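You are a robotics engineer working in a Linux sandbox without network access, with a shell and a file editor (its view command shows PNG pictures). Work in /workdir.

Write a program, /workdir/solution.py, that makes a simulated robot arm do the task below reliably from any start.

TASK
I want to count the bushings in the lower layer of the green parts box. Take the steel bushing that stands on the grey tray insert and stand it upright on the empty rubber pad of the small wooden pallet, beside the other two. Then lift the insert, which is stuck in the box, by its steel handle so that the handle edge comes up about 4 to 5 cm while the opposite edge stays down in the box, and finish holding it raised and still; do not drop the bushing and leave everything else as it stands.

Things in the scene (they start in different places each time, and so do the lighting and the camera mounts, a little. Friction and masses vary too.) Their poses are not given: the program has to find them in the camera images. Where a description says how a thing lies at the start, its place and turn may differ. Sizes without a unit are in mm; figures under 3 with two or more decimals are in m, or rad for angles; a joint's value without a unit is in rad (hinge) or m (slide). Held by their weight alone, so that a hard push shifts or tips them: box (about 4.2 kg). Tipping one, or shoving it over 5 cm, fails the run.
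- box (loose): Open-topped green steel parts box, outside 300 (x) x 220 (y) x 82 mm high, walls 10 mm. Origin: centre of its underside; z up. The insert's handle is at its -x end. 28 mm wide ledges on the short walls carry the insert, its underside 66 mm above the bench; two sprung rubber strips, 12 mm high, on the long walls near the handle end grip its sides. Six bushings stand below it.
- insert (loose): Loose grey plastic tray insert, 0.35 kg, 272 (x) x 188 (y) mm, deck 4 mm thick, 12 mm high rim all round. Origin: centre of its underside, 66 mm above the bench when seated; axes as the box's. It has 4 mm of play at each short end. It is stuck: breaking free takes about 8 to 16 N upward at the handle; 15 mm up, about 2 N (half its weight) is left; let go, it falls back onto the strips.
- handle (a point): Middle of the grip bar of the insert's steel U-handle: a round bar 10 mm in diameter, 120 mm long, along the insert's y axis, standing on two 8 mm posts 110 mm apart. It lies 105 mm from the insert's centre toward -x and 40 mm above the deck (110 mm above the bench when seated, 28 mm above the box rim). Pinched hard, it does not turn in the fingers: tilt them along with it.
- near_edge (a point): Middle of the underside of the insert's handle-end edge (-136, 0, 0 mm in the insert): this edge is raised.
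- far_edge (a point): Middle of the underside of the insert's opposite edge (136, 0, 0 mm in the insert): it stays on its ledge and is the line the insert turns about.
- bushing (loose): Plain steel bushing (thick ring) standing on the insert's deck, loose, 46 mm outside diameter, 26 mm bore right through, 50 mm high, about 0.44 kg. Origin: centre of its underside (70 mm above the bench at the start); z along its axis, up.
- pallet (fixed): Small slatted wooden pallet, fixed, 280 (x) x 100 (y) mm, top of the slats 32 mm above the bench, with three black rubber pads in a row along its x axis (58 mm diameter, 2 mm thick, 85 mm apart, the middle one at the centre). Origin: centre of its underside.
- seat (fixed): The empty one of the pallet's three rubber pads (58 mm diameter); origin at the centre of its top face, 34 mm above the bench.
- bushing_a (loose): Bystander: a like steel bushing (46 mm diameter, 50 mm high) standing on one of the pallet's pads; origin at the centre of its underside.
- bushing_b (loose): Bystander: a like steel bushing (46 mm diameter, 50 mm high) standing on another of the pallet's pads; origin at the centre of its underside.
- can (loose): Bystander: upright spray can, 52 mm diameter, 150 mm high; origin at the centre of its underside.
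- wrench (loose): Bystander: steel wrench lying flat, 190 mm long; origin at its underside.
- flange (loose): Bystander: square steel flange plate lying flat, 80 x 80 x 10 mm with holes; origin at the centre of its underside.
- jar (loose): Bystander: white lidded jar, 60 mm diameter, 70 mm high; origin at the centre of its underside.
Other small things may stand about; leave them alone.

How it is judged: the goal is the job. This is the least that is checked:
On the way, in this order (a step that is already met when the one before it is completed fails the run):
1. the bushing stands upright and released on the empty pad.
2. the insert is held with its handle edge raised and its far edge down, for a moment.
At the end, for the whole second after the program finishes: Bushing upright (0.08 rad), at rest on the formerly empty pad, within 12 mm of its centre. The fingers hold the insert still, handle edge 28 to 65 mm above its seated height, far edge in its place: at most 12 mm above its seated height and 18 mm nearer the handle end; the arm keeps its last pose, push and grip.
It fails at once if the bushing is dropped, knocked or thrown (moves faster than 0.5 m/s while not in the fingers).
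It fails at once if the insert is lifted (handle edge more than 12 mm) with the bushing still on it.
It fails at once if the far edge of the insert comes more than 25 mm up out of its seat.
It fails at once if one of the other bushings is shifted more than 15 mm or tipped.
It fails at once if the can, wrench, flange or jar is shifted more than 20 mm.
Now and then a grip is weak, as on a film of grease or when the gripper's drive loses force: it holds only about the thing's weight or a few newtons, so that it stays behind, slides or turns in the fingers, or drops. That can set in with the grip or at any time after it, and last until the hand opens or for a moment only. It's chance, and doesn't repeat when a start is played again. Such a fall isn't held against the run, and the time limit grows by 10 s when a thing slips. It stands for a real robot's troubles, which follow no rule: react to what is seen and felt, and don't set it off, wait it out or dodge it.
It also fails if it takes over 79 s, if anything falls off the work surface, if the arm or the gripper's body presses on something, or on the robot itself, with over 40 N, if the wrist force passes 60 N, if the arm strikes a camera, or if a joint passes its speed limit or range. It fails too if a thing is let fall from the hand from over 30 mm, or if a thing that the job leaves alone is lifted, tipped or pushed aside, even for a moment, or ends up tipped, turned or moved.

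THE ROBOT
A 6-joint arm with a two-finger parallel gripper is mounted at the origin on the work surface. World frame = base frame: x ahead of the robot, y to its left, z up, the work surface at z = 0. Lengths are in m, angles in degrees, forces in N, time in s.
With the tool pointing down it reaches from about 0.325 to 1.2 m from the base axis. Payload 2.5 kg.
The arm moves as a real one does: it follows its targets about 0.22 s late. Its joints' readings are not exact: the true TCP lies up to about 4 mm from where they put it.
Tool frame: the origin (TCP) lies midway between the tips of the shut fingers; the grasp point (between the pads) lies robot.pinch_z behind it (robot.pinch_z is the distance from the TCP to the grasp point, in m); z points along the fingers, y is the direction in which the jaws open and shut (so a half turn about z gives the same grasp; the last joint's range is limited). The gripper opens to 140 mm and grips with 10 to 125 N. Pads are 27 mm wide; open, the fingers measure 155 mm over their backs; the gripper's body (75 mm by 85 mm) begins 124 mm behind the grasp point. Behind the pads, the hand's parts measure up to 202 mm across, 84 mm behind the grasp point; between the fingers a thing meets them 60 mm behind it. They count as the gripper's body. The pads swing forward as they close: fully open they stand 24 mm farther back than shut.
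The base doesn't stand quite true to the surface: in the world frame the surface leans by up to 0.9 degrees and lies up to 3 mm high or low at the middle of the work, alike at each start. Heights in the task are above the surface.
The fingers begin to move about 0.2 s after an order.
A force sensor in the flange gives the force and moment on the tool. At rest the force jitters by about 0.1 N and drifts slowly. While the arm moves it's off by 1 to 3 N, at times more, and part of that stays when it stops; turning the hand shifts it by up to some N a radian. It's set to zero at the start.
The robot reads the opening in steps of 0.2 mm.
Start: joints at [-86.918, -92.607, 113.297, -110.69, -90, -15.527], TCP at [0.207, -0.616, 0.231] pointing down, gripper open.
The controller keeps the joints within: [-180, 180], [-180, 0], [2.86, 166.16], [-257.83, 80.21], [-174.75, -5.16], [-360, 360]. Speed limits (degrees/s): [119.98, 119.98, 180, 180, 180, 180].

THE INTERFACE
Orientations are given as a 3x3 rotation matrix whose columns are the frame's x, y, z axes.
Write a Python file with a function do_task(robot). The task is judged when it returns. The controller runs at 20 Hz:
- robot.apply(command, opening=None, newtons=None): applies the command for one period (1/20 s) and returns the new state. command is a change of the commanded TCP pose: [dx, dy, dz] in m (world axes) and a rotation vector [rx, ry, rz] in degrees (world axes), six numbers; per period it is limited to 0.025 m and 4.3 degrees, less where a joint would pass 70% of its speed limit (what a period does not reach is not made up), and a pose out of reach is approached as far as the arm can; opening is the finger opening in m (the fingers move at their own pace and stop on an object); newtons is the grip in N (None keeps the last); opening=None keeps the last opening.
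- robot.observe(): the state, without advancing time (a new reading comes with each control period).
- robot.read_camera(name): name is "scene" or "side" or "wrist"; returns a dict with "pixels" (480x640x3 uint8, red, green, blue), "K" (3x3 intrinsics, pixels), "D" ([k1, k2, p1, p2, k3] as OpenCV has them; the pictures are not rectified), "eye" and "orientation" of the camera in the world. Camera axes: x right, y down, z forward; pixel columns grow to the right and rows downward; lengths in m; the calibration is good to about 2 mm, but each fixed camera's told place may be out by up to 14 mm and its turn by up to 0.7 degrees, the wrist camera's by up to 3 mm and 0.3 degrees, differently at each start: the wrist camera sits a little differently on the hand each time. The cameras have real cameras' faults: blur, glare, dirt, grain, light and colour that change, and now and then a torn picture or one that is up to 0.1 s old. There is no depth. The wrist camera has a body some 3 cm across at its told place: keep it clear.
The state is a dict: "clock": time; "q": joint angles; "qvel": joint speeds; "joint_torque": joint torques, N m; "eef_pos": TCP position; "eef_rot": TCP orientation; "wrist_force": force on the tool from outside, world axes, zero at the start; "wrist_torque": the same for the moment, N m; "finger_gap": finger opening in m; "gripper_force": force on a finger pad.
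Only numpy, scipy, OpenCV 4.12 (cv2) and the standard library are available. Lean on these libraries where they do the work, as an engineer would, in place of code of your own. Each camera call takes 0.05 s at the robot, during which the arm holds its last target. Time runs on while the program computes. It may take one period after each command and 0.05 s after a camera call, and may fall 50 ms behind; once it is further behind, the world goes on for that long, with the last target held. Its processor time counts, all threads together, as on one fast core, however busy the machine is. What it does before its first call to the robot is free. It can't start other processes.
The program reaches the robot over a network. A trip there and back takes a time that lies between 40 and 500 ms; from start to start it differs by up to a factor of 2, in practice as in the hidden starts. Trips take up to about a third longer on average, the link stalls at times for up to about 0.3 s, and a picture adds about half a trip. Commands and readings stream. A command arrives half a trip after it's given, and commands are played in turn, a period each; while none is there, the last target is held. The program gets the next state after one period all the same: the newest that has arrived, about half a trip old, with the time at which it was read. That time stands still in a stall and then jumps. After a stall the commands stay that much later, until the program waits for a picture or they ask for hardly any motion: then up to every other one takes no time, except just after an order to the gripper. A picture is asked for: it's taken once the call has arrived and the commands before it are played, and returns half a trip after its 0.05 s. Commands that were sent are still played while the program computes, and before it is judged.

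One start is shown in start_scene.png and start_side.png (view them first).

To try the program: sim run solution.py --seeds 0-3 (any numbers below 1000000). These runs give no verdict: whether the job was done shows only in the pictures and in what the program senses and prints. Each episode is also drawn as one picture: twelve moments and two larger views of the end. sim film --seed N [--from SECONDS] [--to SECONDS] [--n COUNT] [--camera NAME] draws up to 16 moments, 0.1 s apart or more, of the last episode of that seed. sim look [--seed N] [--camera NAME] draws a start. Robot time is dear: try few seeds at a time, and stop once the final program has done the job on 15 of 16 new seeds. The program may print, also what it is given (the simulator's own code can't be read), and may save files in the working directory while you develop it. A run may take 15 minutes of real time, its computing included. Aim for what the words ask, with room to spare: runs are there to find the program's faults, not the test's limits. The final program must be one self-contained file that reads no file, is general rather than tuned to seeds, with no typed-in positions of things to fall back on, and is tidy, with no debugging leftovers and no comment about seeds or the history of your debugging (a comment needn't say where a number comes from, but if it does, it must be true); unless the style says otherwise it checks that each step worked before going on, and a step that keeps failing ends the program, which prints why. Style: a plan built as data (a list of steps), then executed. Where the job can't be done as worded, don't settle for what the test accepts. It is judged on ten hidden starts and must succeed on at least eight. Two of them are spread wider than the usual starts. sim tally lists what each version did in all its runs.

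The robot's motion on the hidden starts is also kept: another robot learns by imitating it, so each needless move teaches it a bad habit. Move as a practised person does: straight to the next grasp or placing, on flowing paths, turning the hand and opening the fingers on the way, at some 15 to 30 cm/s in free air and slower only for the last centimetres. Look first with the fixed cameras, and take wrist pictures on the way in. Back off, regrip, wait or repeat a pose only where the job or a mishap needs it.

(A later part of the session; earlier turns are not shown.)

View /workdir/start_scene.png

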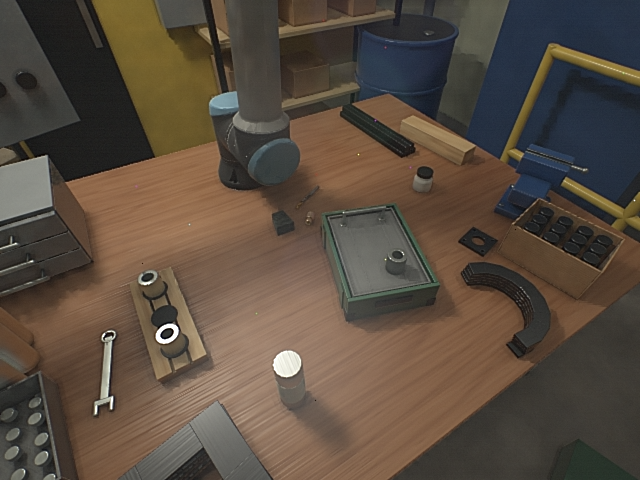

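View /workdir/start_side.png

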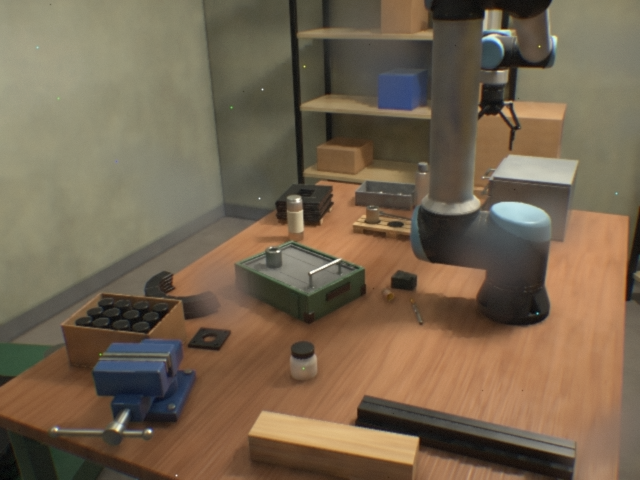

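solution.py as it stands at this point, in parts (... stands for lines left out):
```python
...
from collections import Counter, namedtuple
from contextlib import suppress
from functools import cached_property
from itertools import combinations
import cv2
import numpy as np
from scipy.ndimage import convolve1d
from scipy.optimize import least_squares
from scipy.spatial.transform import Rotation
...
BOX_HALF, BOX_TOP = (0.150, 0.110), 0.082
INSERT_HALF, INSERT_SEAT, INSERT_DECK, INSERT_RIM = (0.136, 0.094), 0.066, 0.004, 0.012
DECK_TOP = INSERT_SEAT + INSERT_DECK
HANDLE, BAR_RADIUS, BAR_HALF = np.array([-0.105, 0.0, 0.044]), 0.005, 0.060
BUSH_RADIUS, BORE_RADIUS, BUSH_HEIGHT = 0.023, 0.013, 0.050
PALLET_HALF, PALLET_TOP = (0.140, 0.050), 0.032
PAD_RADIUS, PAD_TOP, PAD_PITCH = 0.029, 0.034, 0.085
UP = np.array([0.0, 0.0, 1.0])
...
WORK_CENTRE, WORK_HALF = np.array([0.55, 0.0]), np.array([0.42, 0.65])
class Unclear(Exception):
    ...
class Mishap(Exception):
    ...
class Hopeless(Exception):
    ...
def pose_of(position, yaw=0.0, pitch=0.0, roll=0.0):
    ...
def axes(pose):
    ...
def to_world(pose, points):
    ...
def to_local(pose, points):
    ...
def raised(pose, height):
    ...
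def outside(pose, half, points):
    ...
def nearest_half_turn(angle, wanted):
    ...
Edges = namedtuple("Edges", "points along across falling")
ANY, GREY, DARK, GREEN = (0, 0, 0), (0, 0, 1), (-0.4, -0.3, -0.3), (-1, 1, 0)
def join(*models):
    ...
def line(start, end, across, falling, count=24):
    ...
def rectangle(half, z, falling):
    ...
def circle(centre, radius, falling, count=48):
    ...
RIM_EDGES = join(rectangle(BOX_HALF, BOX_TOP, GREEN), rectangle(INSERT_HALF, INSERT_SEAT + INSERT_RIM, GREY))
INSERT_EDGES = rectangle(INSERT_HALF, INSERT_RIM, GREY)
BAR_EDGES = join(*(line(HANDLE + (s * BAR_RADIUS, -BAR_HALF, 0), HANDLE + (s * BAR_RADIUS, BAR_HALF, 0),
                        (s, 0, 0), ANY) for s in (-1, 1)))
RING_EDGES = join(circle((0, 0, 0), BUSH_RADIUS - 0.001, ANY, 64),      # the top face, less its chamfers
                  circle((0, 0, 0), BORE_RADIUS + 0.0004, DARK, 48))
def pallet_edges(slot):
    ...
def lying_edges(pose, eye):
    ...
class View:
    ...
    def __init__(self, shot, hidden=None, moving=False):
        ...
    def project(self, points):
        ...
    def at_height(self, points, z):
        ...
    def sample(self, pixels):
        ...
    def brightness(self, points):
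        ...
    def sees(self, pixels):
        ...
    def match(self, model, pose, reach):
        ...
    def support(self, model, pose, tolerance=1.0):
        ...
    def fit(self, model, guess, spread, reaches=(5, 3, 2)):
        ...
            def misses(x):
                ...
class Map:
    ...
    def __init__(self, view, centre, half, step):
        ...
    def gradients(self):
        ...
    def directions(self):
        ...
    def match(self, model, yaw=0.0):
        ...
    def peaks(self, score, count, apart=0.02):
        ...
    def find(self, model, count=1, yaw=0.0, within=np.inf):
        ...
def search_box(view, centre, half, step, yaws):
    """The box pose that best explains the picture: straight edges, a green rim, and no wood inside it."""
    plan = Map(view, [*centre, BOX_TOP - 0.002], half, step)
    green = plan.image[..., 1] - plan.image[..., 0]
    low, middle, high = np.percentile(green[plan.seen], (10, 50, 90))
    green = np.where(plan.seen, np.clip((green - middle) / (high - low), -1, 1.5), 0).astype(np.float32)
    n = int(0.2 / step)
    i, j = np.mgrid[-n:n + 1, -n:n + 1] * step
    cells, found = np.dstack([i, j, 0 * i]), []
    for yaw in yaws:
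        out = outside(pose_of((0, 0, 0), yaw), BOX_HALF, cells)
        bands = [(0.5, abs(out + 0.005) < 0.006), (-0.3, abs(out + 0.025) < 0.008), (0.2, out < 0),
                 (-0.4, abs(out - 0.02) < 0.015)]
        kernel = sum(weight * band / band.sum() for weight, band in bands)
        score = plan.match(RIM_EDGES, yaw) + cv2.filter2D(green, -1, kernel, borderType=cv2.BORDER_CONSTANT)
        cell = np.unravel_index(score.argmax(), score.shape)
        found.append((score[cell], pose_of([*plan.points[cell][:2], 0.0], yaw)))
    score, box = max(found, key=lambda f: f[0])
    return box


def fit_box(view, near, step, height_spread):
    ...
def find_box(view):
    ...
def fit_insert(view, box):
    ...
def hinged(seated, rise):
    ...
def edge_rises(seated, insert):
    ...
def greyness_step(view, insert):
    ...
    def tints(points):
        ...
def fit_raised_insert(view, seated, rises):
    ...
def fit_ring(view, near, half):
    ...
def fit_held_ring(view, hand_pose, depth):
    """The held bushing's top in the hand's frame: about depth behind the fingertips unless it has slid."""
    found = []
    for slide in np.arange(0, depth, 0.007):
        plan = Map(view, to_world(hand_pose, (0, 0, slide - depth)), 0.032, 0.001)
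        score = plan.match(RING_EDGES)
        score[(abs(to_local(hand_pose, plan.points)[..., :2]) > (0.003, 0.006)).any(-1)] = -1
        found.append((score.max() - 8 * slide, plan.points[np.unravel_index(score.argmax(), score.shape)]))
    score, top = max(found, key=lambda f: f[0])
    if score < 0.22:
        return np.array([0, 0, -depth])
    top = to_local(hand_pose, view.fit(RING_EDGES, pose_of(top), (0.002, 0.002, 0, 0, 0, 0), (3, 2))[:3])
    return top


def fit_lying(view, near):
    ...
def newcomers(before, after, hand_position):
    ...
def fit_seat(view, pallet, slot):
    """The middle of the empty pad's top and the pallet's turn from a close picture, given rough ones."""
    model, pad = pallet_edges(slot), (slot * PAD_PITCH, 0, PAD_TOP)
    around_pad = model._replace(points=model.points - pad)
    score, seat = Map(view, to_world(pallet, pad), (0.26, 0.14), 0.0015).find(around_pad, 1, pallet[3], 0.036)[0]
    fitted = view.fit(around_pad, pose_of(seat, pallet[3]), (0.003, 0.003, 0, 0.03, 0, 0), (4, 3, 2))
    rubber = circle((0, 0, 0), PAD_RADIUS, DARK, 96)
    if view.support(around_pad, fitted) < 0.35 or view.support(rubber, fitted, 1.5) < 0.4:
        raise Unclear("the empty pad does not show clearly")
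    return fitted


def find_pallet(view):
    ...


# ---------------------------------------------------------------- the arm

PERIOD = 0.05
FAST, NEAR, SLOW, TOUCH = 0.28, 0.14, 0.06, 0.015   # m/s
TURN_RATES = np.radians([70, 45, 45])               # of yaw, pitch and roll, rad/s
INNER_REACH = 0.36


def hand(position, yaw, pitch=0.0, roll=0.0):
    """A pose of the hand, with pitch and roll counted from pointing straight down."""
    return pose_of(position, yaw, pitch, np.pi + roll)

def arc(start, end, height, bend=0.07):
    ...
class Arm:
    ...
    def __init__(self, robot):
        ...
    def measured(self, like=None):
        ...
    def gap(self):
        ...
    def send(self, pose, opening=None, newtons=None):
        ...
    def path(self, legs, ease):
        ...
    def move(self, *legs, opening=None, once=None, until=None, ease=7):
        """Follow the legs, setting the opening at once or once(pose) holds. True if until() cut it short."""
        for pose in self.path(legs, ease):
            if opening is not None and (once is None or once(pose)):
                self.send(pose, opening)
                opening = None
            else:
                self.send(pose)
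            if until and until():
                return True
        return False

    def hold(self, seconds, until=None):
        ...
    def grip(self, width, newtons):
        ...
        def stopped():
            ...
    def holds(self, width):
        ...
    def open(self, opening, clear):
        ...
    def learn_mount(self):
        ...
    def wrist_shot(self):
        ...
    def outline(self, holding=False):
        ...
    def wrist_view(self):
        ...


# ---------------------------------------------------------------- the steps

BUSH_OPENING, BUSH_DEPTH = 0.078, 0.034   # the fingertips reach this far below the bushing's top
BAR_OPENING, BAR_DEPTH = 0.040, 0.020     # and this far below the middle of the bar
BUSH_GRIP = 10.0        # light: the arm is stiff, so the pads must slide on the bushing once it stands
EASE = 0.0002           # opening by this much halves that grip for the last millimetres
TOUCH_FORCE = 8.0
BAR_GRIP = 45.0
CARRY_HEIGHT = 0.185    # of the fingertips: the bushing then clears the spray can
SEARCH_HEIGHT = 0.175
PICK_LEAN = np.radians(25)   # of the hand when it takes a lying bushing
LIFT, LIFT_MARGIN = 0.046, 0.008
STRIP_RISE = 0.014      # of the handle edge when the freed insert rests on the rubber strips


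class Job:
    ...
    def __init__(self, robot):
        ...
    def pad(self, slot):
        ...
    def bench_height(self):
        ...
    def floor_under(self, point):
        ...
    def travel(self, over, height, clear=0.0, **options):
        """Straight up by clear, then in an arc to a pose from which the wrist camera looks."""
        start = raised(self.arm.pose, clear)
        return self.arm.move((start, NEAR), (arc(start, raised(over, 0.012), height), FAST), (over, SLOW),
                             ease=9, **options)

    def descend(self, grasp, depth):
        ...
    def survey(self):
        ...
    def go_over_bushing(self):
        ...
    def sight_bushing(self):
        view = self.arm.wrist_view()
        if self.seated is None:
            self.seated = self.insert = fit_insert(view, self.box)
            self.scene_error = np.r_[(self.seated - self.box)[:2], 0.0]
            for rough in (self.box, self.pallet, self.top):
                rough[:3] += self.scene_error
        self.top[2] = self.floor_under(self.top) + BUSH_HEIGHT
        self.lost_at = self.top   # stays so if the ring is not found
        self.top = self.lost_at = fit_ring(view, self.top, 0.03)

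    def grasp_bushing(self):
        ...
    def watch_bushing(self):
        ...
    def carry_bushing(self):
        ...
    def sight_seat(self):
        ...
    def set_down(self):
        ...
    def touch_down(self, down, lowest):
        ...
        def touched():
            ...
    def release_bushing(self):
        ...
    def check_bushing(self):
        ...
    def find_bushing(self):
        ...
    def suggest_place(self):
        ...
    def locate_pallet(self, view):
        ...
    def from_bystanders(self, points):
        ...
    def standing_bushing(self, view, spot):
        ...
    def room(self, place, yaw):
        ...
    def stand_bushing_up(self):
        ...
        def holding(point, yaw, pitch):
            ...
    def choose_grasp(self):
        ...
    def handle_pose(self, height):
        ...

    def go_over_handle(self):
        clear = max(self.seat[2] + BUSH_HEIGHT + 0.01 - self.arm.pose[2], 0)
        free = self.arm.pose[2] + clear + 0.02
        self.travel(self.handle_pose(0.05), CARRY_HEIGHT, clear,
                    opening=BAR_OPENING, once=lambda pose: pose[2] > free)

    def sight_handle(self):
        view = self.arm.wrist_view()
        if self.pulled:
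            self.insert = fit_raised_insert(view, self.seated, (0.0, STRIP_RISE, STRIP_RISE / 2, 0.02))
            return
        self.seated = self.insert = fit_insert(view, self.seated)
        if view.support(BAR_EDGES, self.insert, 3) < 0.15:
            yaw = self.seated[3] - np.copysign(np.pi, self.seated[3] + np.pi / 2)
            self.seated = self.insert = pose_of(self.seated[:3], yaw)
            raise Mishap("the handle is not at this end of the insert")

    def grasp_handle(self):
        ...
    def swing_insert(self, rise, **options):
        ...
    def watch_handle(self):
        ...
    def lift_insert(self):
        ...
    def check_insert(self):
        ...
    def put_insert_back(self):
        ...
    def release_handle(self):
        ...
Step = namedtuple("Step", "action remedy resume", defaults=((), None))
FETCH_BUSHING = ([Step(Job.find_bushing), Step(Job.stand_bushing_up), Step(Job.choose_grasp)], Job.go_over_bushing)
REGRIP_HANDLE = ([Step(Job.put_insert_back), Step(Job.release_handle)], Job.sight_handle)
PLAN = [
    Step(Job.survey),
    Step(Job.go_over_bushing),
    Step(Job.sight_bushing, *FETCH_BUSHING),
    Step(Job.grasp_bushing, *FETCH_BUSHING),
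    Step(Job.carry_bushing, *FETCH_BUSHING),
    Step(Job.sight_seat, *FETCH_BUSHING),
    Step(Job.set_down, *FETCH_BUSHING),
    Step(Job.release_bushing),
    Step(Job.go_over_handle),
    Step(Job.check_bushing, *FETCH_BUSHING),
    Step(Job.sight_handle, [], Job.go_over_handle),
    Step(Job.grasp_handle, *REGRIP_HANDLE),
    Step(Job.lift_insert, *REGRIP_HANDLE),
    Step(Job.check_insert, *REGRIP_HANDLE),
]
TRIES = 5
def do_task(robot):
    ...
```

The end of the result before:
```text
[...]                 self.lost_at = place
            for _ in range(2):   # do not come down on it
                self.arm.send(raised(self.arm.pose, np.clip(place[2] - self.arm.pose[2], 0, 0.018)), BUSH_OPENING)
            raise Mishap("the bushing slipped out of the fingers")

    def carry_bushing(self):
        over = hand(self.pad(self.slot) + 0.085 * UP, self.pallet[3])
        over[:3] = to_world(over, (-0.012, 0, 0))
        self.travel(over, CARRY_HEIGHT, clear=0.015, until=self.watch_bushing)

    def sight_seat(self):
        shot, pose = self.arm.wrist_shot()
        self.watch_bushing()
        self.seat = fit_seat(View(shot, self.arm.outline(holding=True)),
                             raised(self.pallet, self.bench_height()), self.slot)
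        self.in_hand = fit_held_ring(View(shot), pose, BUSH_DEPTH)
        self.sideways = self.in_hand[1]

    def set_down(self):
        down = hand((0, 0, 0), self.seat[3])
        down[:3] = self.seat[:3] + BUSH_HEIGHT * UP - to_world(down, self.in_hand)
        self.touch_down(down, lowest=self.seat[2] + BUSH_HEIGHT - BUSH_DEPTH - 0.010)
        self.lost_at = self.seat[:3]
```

```bash
cd /workdir; python3 - <<'E'
s=open('solution.py').read()
def rep(a,b):
    global s
    assert a in s,a
    s=s.replace(a,b)
rep('''    score, box = max(found, key=lambda f: f[0])
    return box
''','''    return max(found, key=lambda f: f[0])[1]
''')
rep('''    top = to_local(hand_pose, view.fit(RING_EDGES, pose_of(top), (0.002, 0.002, 0, 0, 0, 0), (3, 2))[:3])
    return top
''','''    return to_local(hand_pose, view.fit(RING_EDGES, pose_of(top), (0.002, 0.002, 0, 0, 0, 0), (3, 2))[:3])
''')
rep("    score, seat = Map(view, to_world(pallet","    _, seat = Map(view, to_world(pallet")
rep('''        clear = max(self.seat[2] + BUSH_HEIGHT + 0.01 - self.arm.pose[2], 0)
        free = self.arm.pose[2] + clear + 0.02
        self.travel(self.handle_pose(0.05), CARRY_HEIGHT, clear,
                    opening=BAR_OPENING, once=lambda pose: pose[2] > free)
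''','''        above_bushing = self.seat[2] + BUSH_HEIGHT + 0.01
        self.travel(self.handle_pose(0.05), CARRY_HEIGHT, clear=max(above_bushing - self.arm.pose[2], 0),
                    opening=BAR_OPENING, once=lambda pose: pose[2] > above_bushing + 0.02)
''')
rep('"""Follow the legs, setting the opening at once or once(pose) holds. True if until() cut it short."""','"""Follow the legs; set the opening at the start, or when once(pose) holds. True if until() cut it short."""')
rep("opening by this much halves that grip","opening by this much roughly halves that grip")
rep("TOUCH_FORCE = 8.0","TOUCH_FORCE = 8.0       # rise in the upward force that means the bushing stands")
rep("SEARCH_HEIGHT = 0.175","SEARCH_HEIGHT = 0.175   # of the fingertips while looking for a lost bushing")
rep("INNER_REACH = 0.36","INNER_REACH = 0.36                                  # paths keep this far from the base axis")
rep("        return self.arm.move((start, NEAR), (arc(start, raised(over, 0.012), height), FAST), (over, SLOW),\n                             ease=9, **options)","        self.arm.move((start, NEAR), (arc(start, raised(over, 0.012), height), FAST), (over, SLOW), ease=9, **options)")
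rep('''        self.top = self.lost_at = fit_ring(view, self.top, 0.03)''','''        self.top = self.lost_at = fit_ring(view, self.top, 0.03)''')
rep('''    def sight_handle(self):
''','''    def sight_handle(self):
        """The handle is taken to be at the end nearer the robot unless the picture shows no bar there."""
''')
open('solution.py','w').write(s)
E
awk 'length>120{print FILENAME": "FNR}' solution.py; sim run solution.py --seeds 200-207
```

```text
seed 200: ran (20.22 s, 0.78 s of it while the program computed)
  peaks (forces smoothed over 0.04 s; joint_speed as a share of its limit): {'wrist_N': 21.61, 'joint_speed': 0.31}
  printed:
    Done: the bushing is on its pad and the insert's handle edge is 43 mm up.
seed 201: ran (18.74 s, 0.57 s of it while the program computed)
  peaks (forces smoothed over 0.04 s; joint_speed as a share of its limit): {'wrist_N': 21.91, 'joint_speed': 0.28}
  printed:
    Done: the bushing is on its pad and the insert's handle edge is 44 mm up.
seed 202: ran (20.37 s, 0.7 s of it while the program computed)
  peaks (forces smoothed over 0.04 s; joint_speed as a share of its limit): {'wrist_N': 23.17, 'joint_speed': 0.31}
  printed:
    Done: the bushing is on its pad and the insert's handle edge is 44 mm up.
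seed 203: ran (20.53 s, 0.55 s of it while the program computed)
  peaks (forces smoothed over 0.04 s; joint_speed as a share of its limit): {'wrist_N': 23.34, 'joint_speed': 0.3}
  printed:
    Done: the bushing is on its pad and the insert's handle edge is 44 mm up.
seed 204: ran (21.15 s, 0.44 s of it while the program computed)
  peaks (forces smoothed over 0.04 s; joint_speed as a share of its limit): {'wrist_N': 24.46, 'joint_speed': 0.31}
  printed:
    Done: the bushing is on its pad and the insert's handle edge is 45 mm up.
seed 205: ran (28.52 s, 0.57 s of it while the program computed)
  peaks (forces smoothed over 0.04 s; joint_speed as a share of its limit): {'wrist_N': 26.69, 'joint_speed': 0.26}
  printed:
    'carry bushing' failed: the bushing slipped out of the fingers.
    'lift insert' failed: the grip on the handle has gone weak.
    Done: the bushing is on its pad and the insert's handle edge is 45 mm up.
seed 206: ran (29.1 s, 0.38 s of it while the program computed)
  peaks (forces smoothed over 0.04 s; joint_speed as a share of its limit): {'wrist_N': 23.6, 'joint_speed': 0.29}
  printed:
    'carry bushing' failed: the bushing slipped out of the fingers.
    'lift insert' failed: the grip on the handle has gone weak.
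    Done: the bushing is on its pad and the insert's handle edge is 45 mm up.
seed 207: ran (19.8 s, 0.6 s of it while the program computed)
  peaks (forces smoothed over 0.04 s; joint_speed as a share of its limit): {'wrist_N': 20.49, 'joint_speed': 0.3}
  printed:
    Done: the bushing is on its pad and the insert's handle edge is 43 mm up.
seed 200 drawn, picture: /workdir/pics/film_59_200.png
seed 201 drawn, picture: /workdir/pics/film_59_201.png
seed 202 drawn, picture: /workdir/pics/film_59_202.png
seed 203 drawn, picture: /workdir/pics/film_59_203.png
seed 204 drawn, picture: /workdir/pics/film_59_204.png
seed 205 drawn, picture: /workdir/pics/film_59_205.png
seed 206 drawn, picture: /workdir/pics/film_59_206.png
seed 207 drawn, picture: /workdir/pics/film_59_207.png
8 run
```

```bash
cd /workdir; sim run solution.py --seeds 208-215 | grep -v drawn; sim tally | tail -8; python3 -c "
import cv2,glob,numpy as np
for k,r in enumerate((range(200,208),range(208,216))):
  I=[cv2.imread(glob.glob(f'pics/film_*_{s}.png')[0]) for s in r]
  T=[np.hstack([cv2.resize(i[450:675,900:1200][60:170,50:250],(400,220),interpolation=cv2.INTER_CUBIC),cv2.resize(i[675:,600:][160:330,170:480],(400,220),interpolation=cv2.INTER_CUBIC)]) for i in I]
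  cv2.imwrite(f'm{k}.png',np.vstack([np.hstack(T[j:j+2]) for j in range(0,8,2)]))
cv2.imwrite('o.png',np.vstack([cv2.imread('m0.png'),cv2.imread('m1.png')]))"
```

View /workdir/o.png

```text
seed 208: ran (25.57 s, 0.56 s of it while the program computed)
  peaks (forces smoothed over 0.04 s; joint_speed as a share of its limit): {'wrist_N': 18.52, 'joint_speed': 0.33}
  printed:
    'carry bushing' failed: the bushing slipped out of the fingers.
    Done: the bushing is on its pad and the insert's handle edge is 45 mm up.
seed 209: ran (19.67 s, 0.53 s of it while the program computed)
  peaks (forces smoothed over 0.04 s; joint_speed as a share of its limit): {'wrist_N': 21.28, 'joint_speed': 0.31}
  printed:
    Done: the bushing is on its pad and the insert's handle edge is 45 mm up.
seed 210: ran (19.56 s, 0.51 s of it while the program computed)
  peaks (forces smoothed over 0.04 s; joint_speed as a share of its limit): {'wrist_N': 20.38, 'joint_speed': 0.29}
  printed:
    Done: the bushing is on its pad and the insert's handle edge is 43 mm up.
seed 211: ran (22.83 s, 0.47 s of it while the program computed)
  peaks (forces smoothed over 0.04 s; joint_speed as a share of its limit): {'wrist_N': 18.16, 'joint_speed': 0.3}
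  printed:
    'lift insert' failed: the grip on the handle has gone weak.
    Done: the bushing is on its pad and the insert's handle edge is 45 mm up.
seed 212: ran (18.82 s, 0.65 s of it while the program computed)
  peaks (forces smoothed over 0.04 s; joint_speed as a share of its limit): {'wrist_N': 21.35, 'joint_speed': 0.28}
  printed:
    Done: the bushing is on its pad and the insert's handle edge is 42 mm up.
seed 213: ran (19.55 s, 0.6 s of it while the program computed)
  peaks (forces smoothed over 0.04 s; joint_speed as a share of its limit): {'wrist_N': 18.67, 'joint_speed': 0.35}
  printed:
    Done: the bushing is on its pad and the insert's handle edge is 44 mm up.
seed 214: ran (20.37 s, 0.58 s of it while the program computed)
  peaks (forces smoothed over 0.04 s; joint_speed as a share of its limit): {'wrist_N': 20.85, 'joint_speed': 0.29}
  printed:
    Done: the bushing is on its pad and the insert's handle edge is 45 mm up.
seed 215: ran (19.57 s, 0.4 s of it while the program computed)
  peaks (forces smoothed over 0.04 s; joint_speed as a share of its limit): {'wrist_N': 21.62, 'joint_speed': 0.29}
  printed:
    Done: the bushing is on its pad and the insert's handle edge is 44 mm up.
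8 run
version 13, dev.py: 1 runs, on seeds 6; peak wrist force 5 N, highest fall 90 mm, largest shift of a thing to be left alone 0 mm
version 14, dev.py: 1 runs, on seeds 6; peak wrist force 20 N, highest fall 52 mm, largest shift of a thing to be left alone 0 mm
version 15, dev.py: 1 runs, on seeds 6; peak wrist force 23 N, highest fall 90 mm, largest shift of a thing to be left alone 0 mm
version 16, cap.py: 6 runs, on seeds 100,118,123,128,131,136; peak wrist force 0 N, highest fall 0 mm, largest shift of a thing to be left alone 0 mm
version 17, dev.py: 4 runs, on seeds 100,118,123,128; peak wrist force 26 N, highest fall 0 mm, largest shift of a thing to be left alone 0 mm
version 18, dev.py: 1 runs, on seeds 11; peak wrist force 21 N, highest fall 0 mm, largest shift of a thing to be left alone 0 mm
version 19, dev.py: 1 runs, on seeds 12; peak wrist force 22 N, highest fall 38 mm, largest shift of a thing to be left alone 0 mm
version 20, solution.py as it stands: 16 runs, on seeds 200-215; peak wrist force 27 N, highest fall 0 mm, largest shift of a thing to be left alone 0 mm
```

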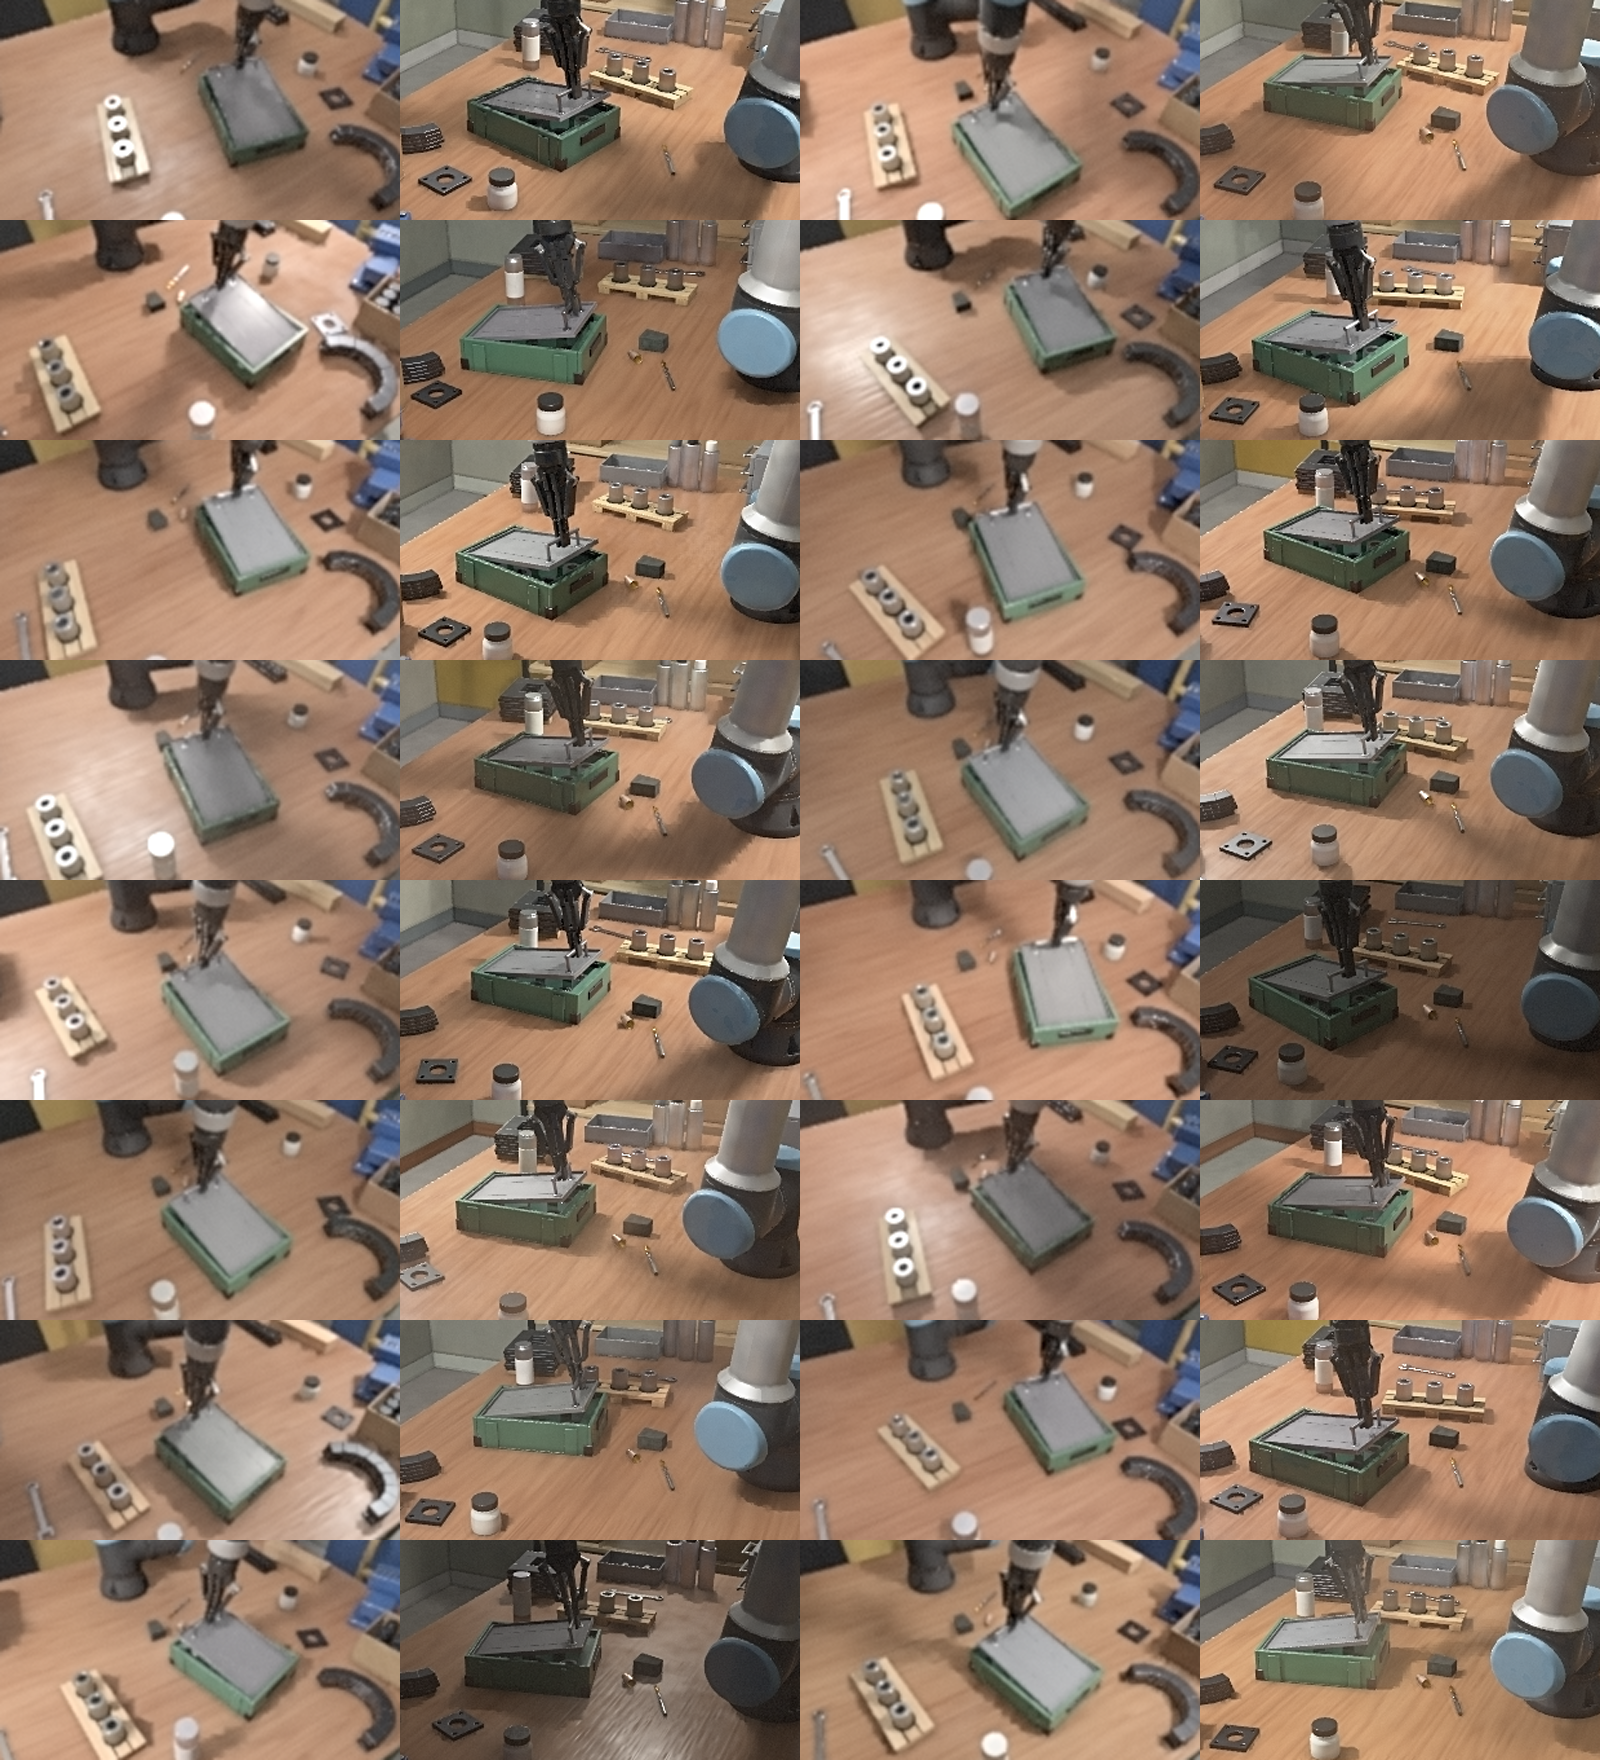

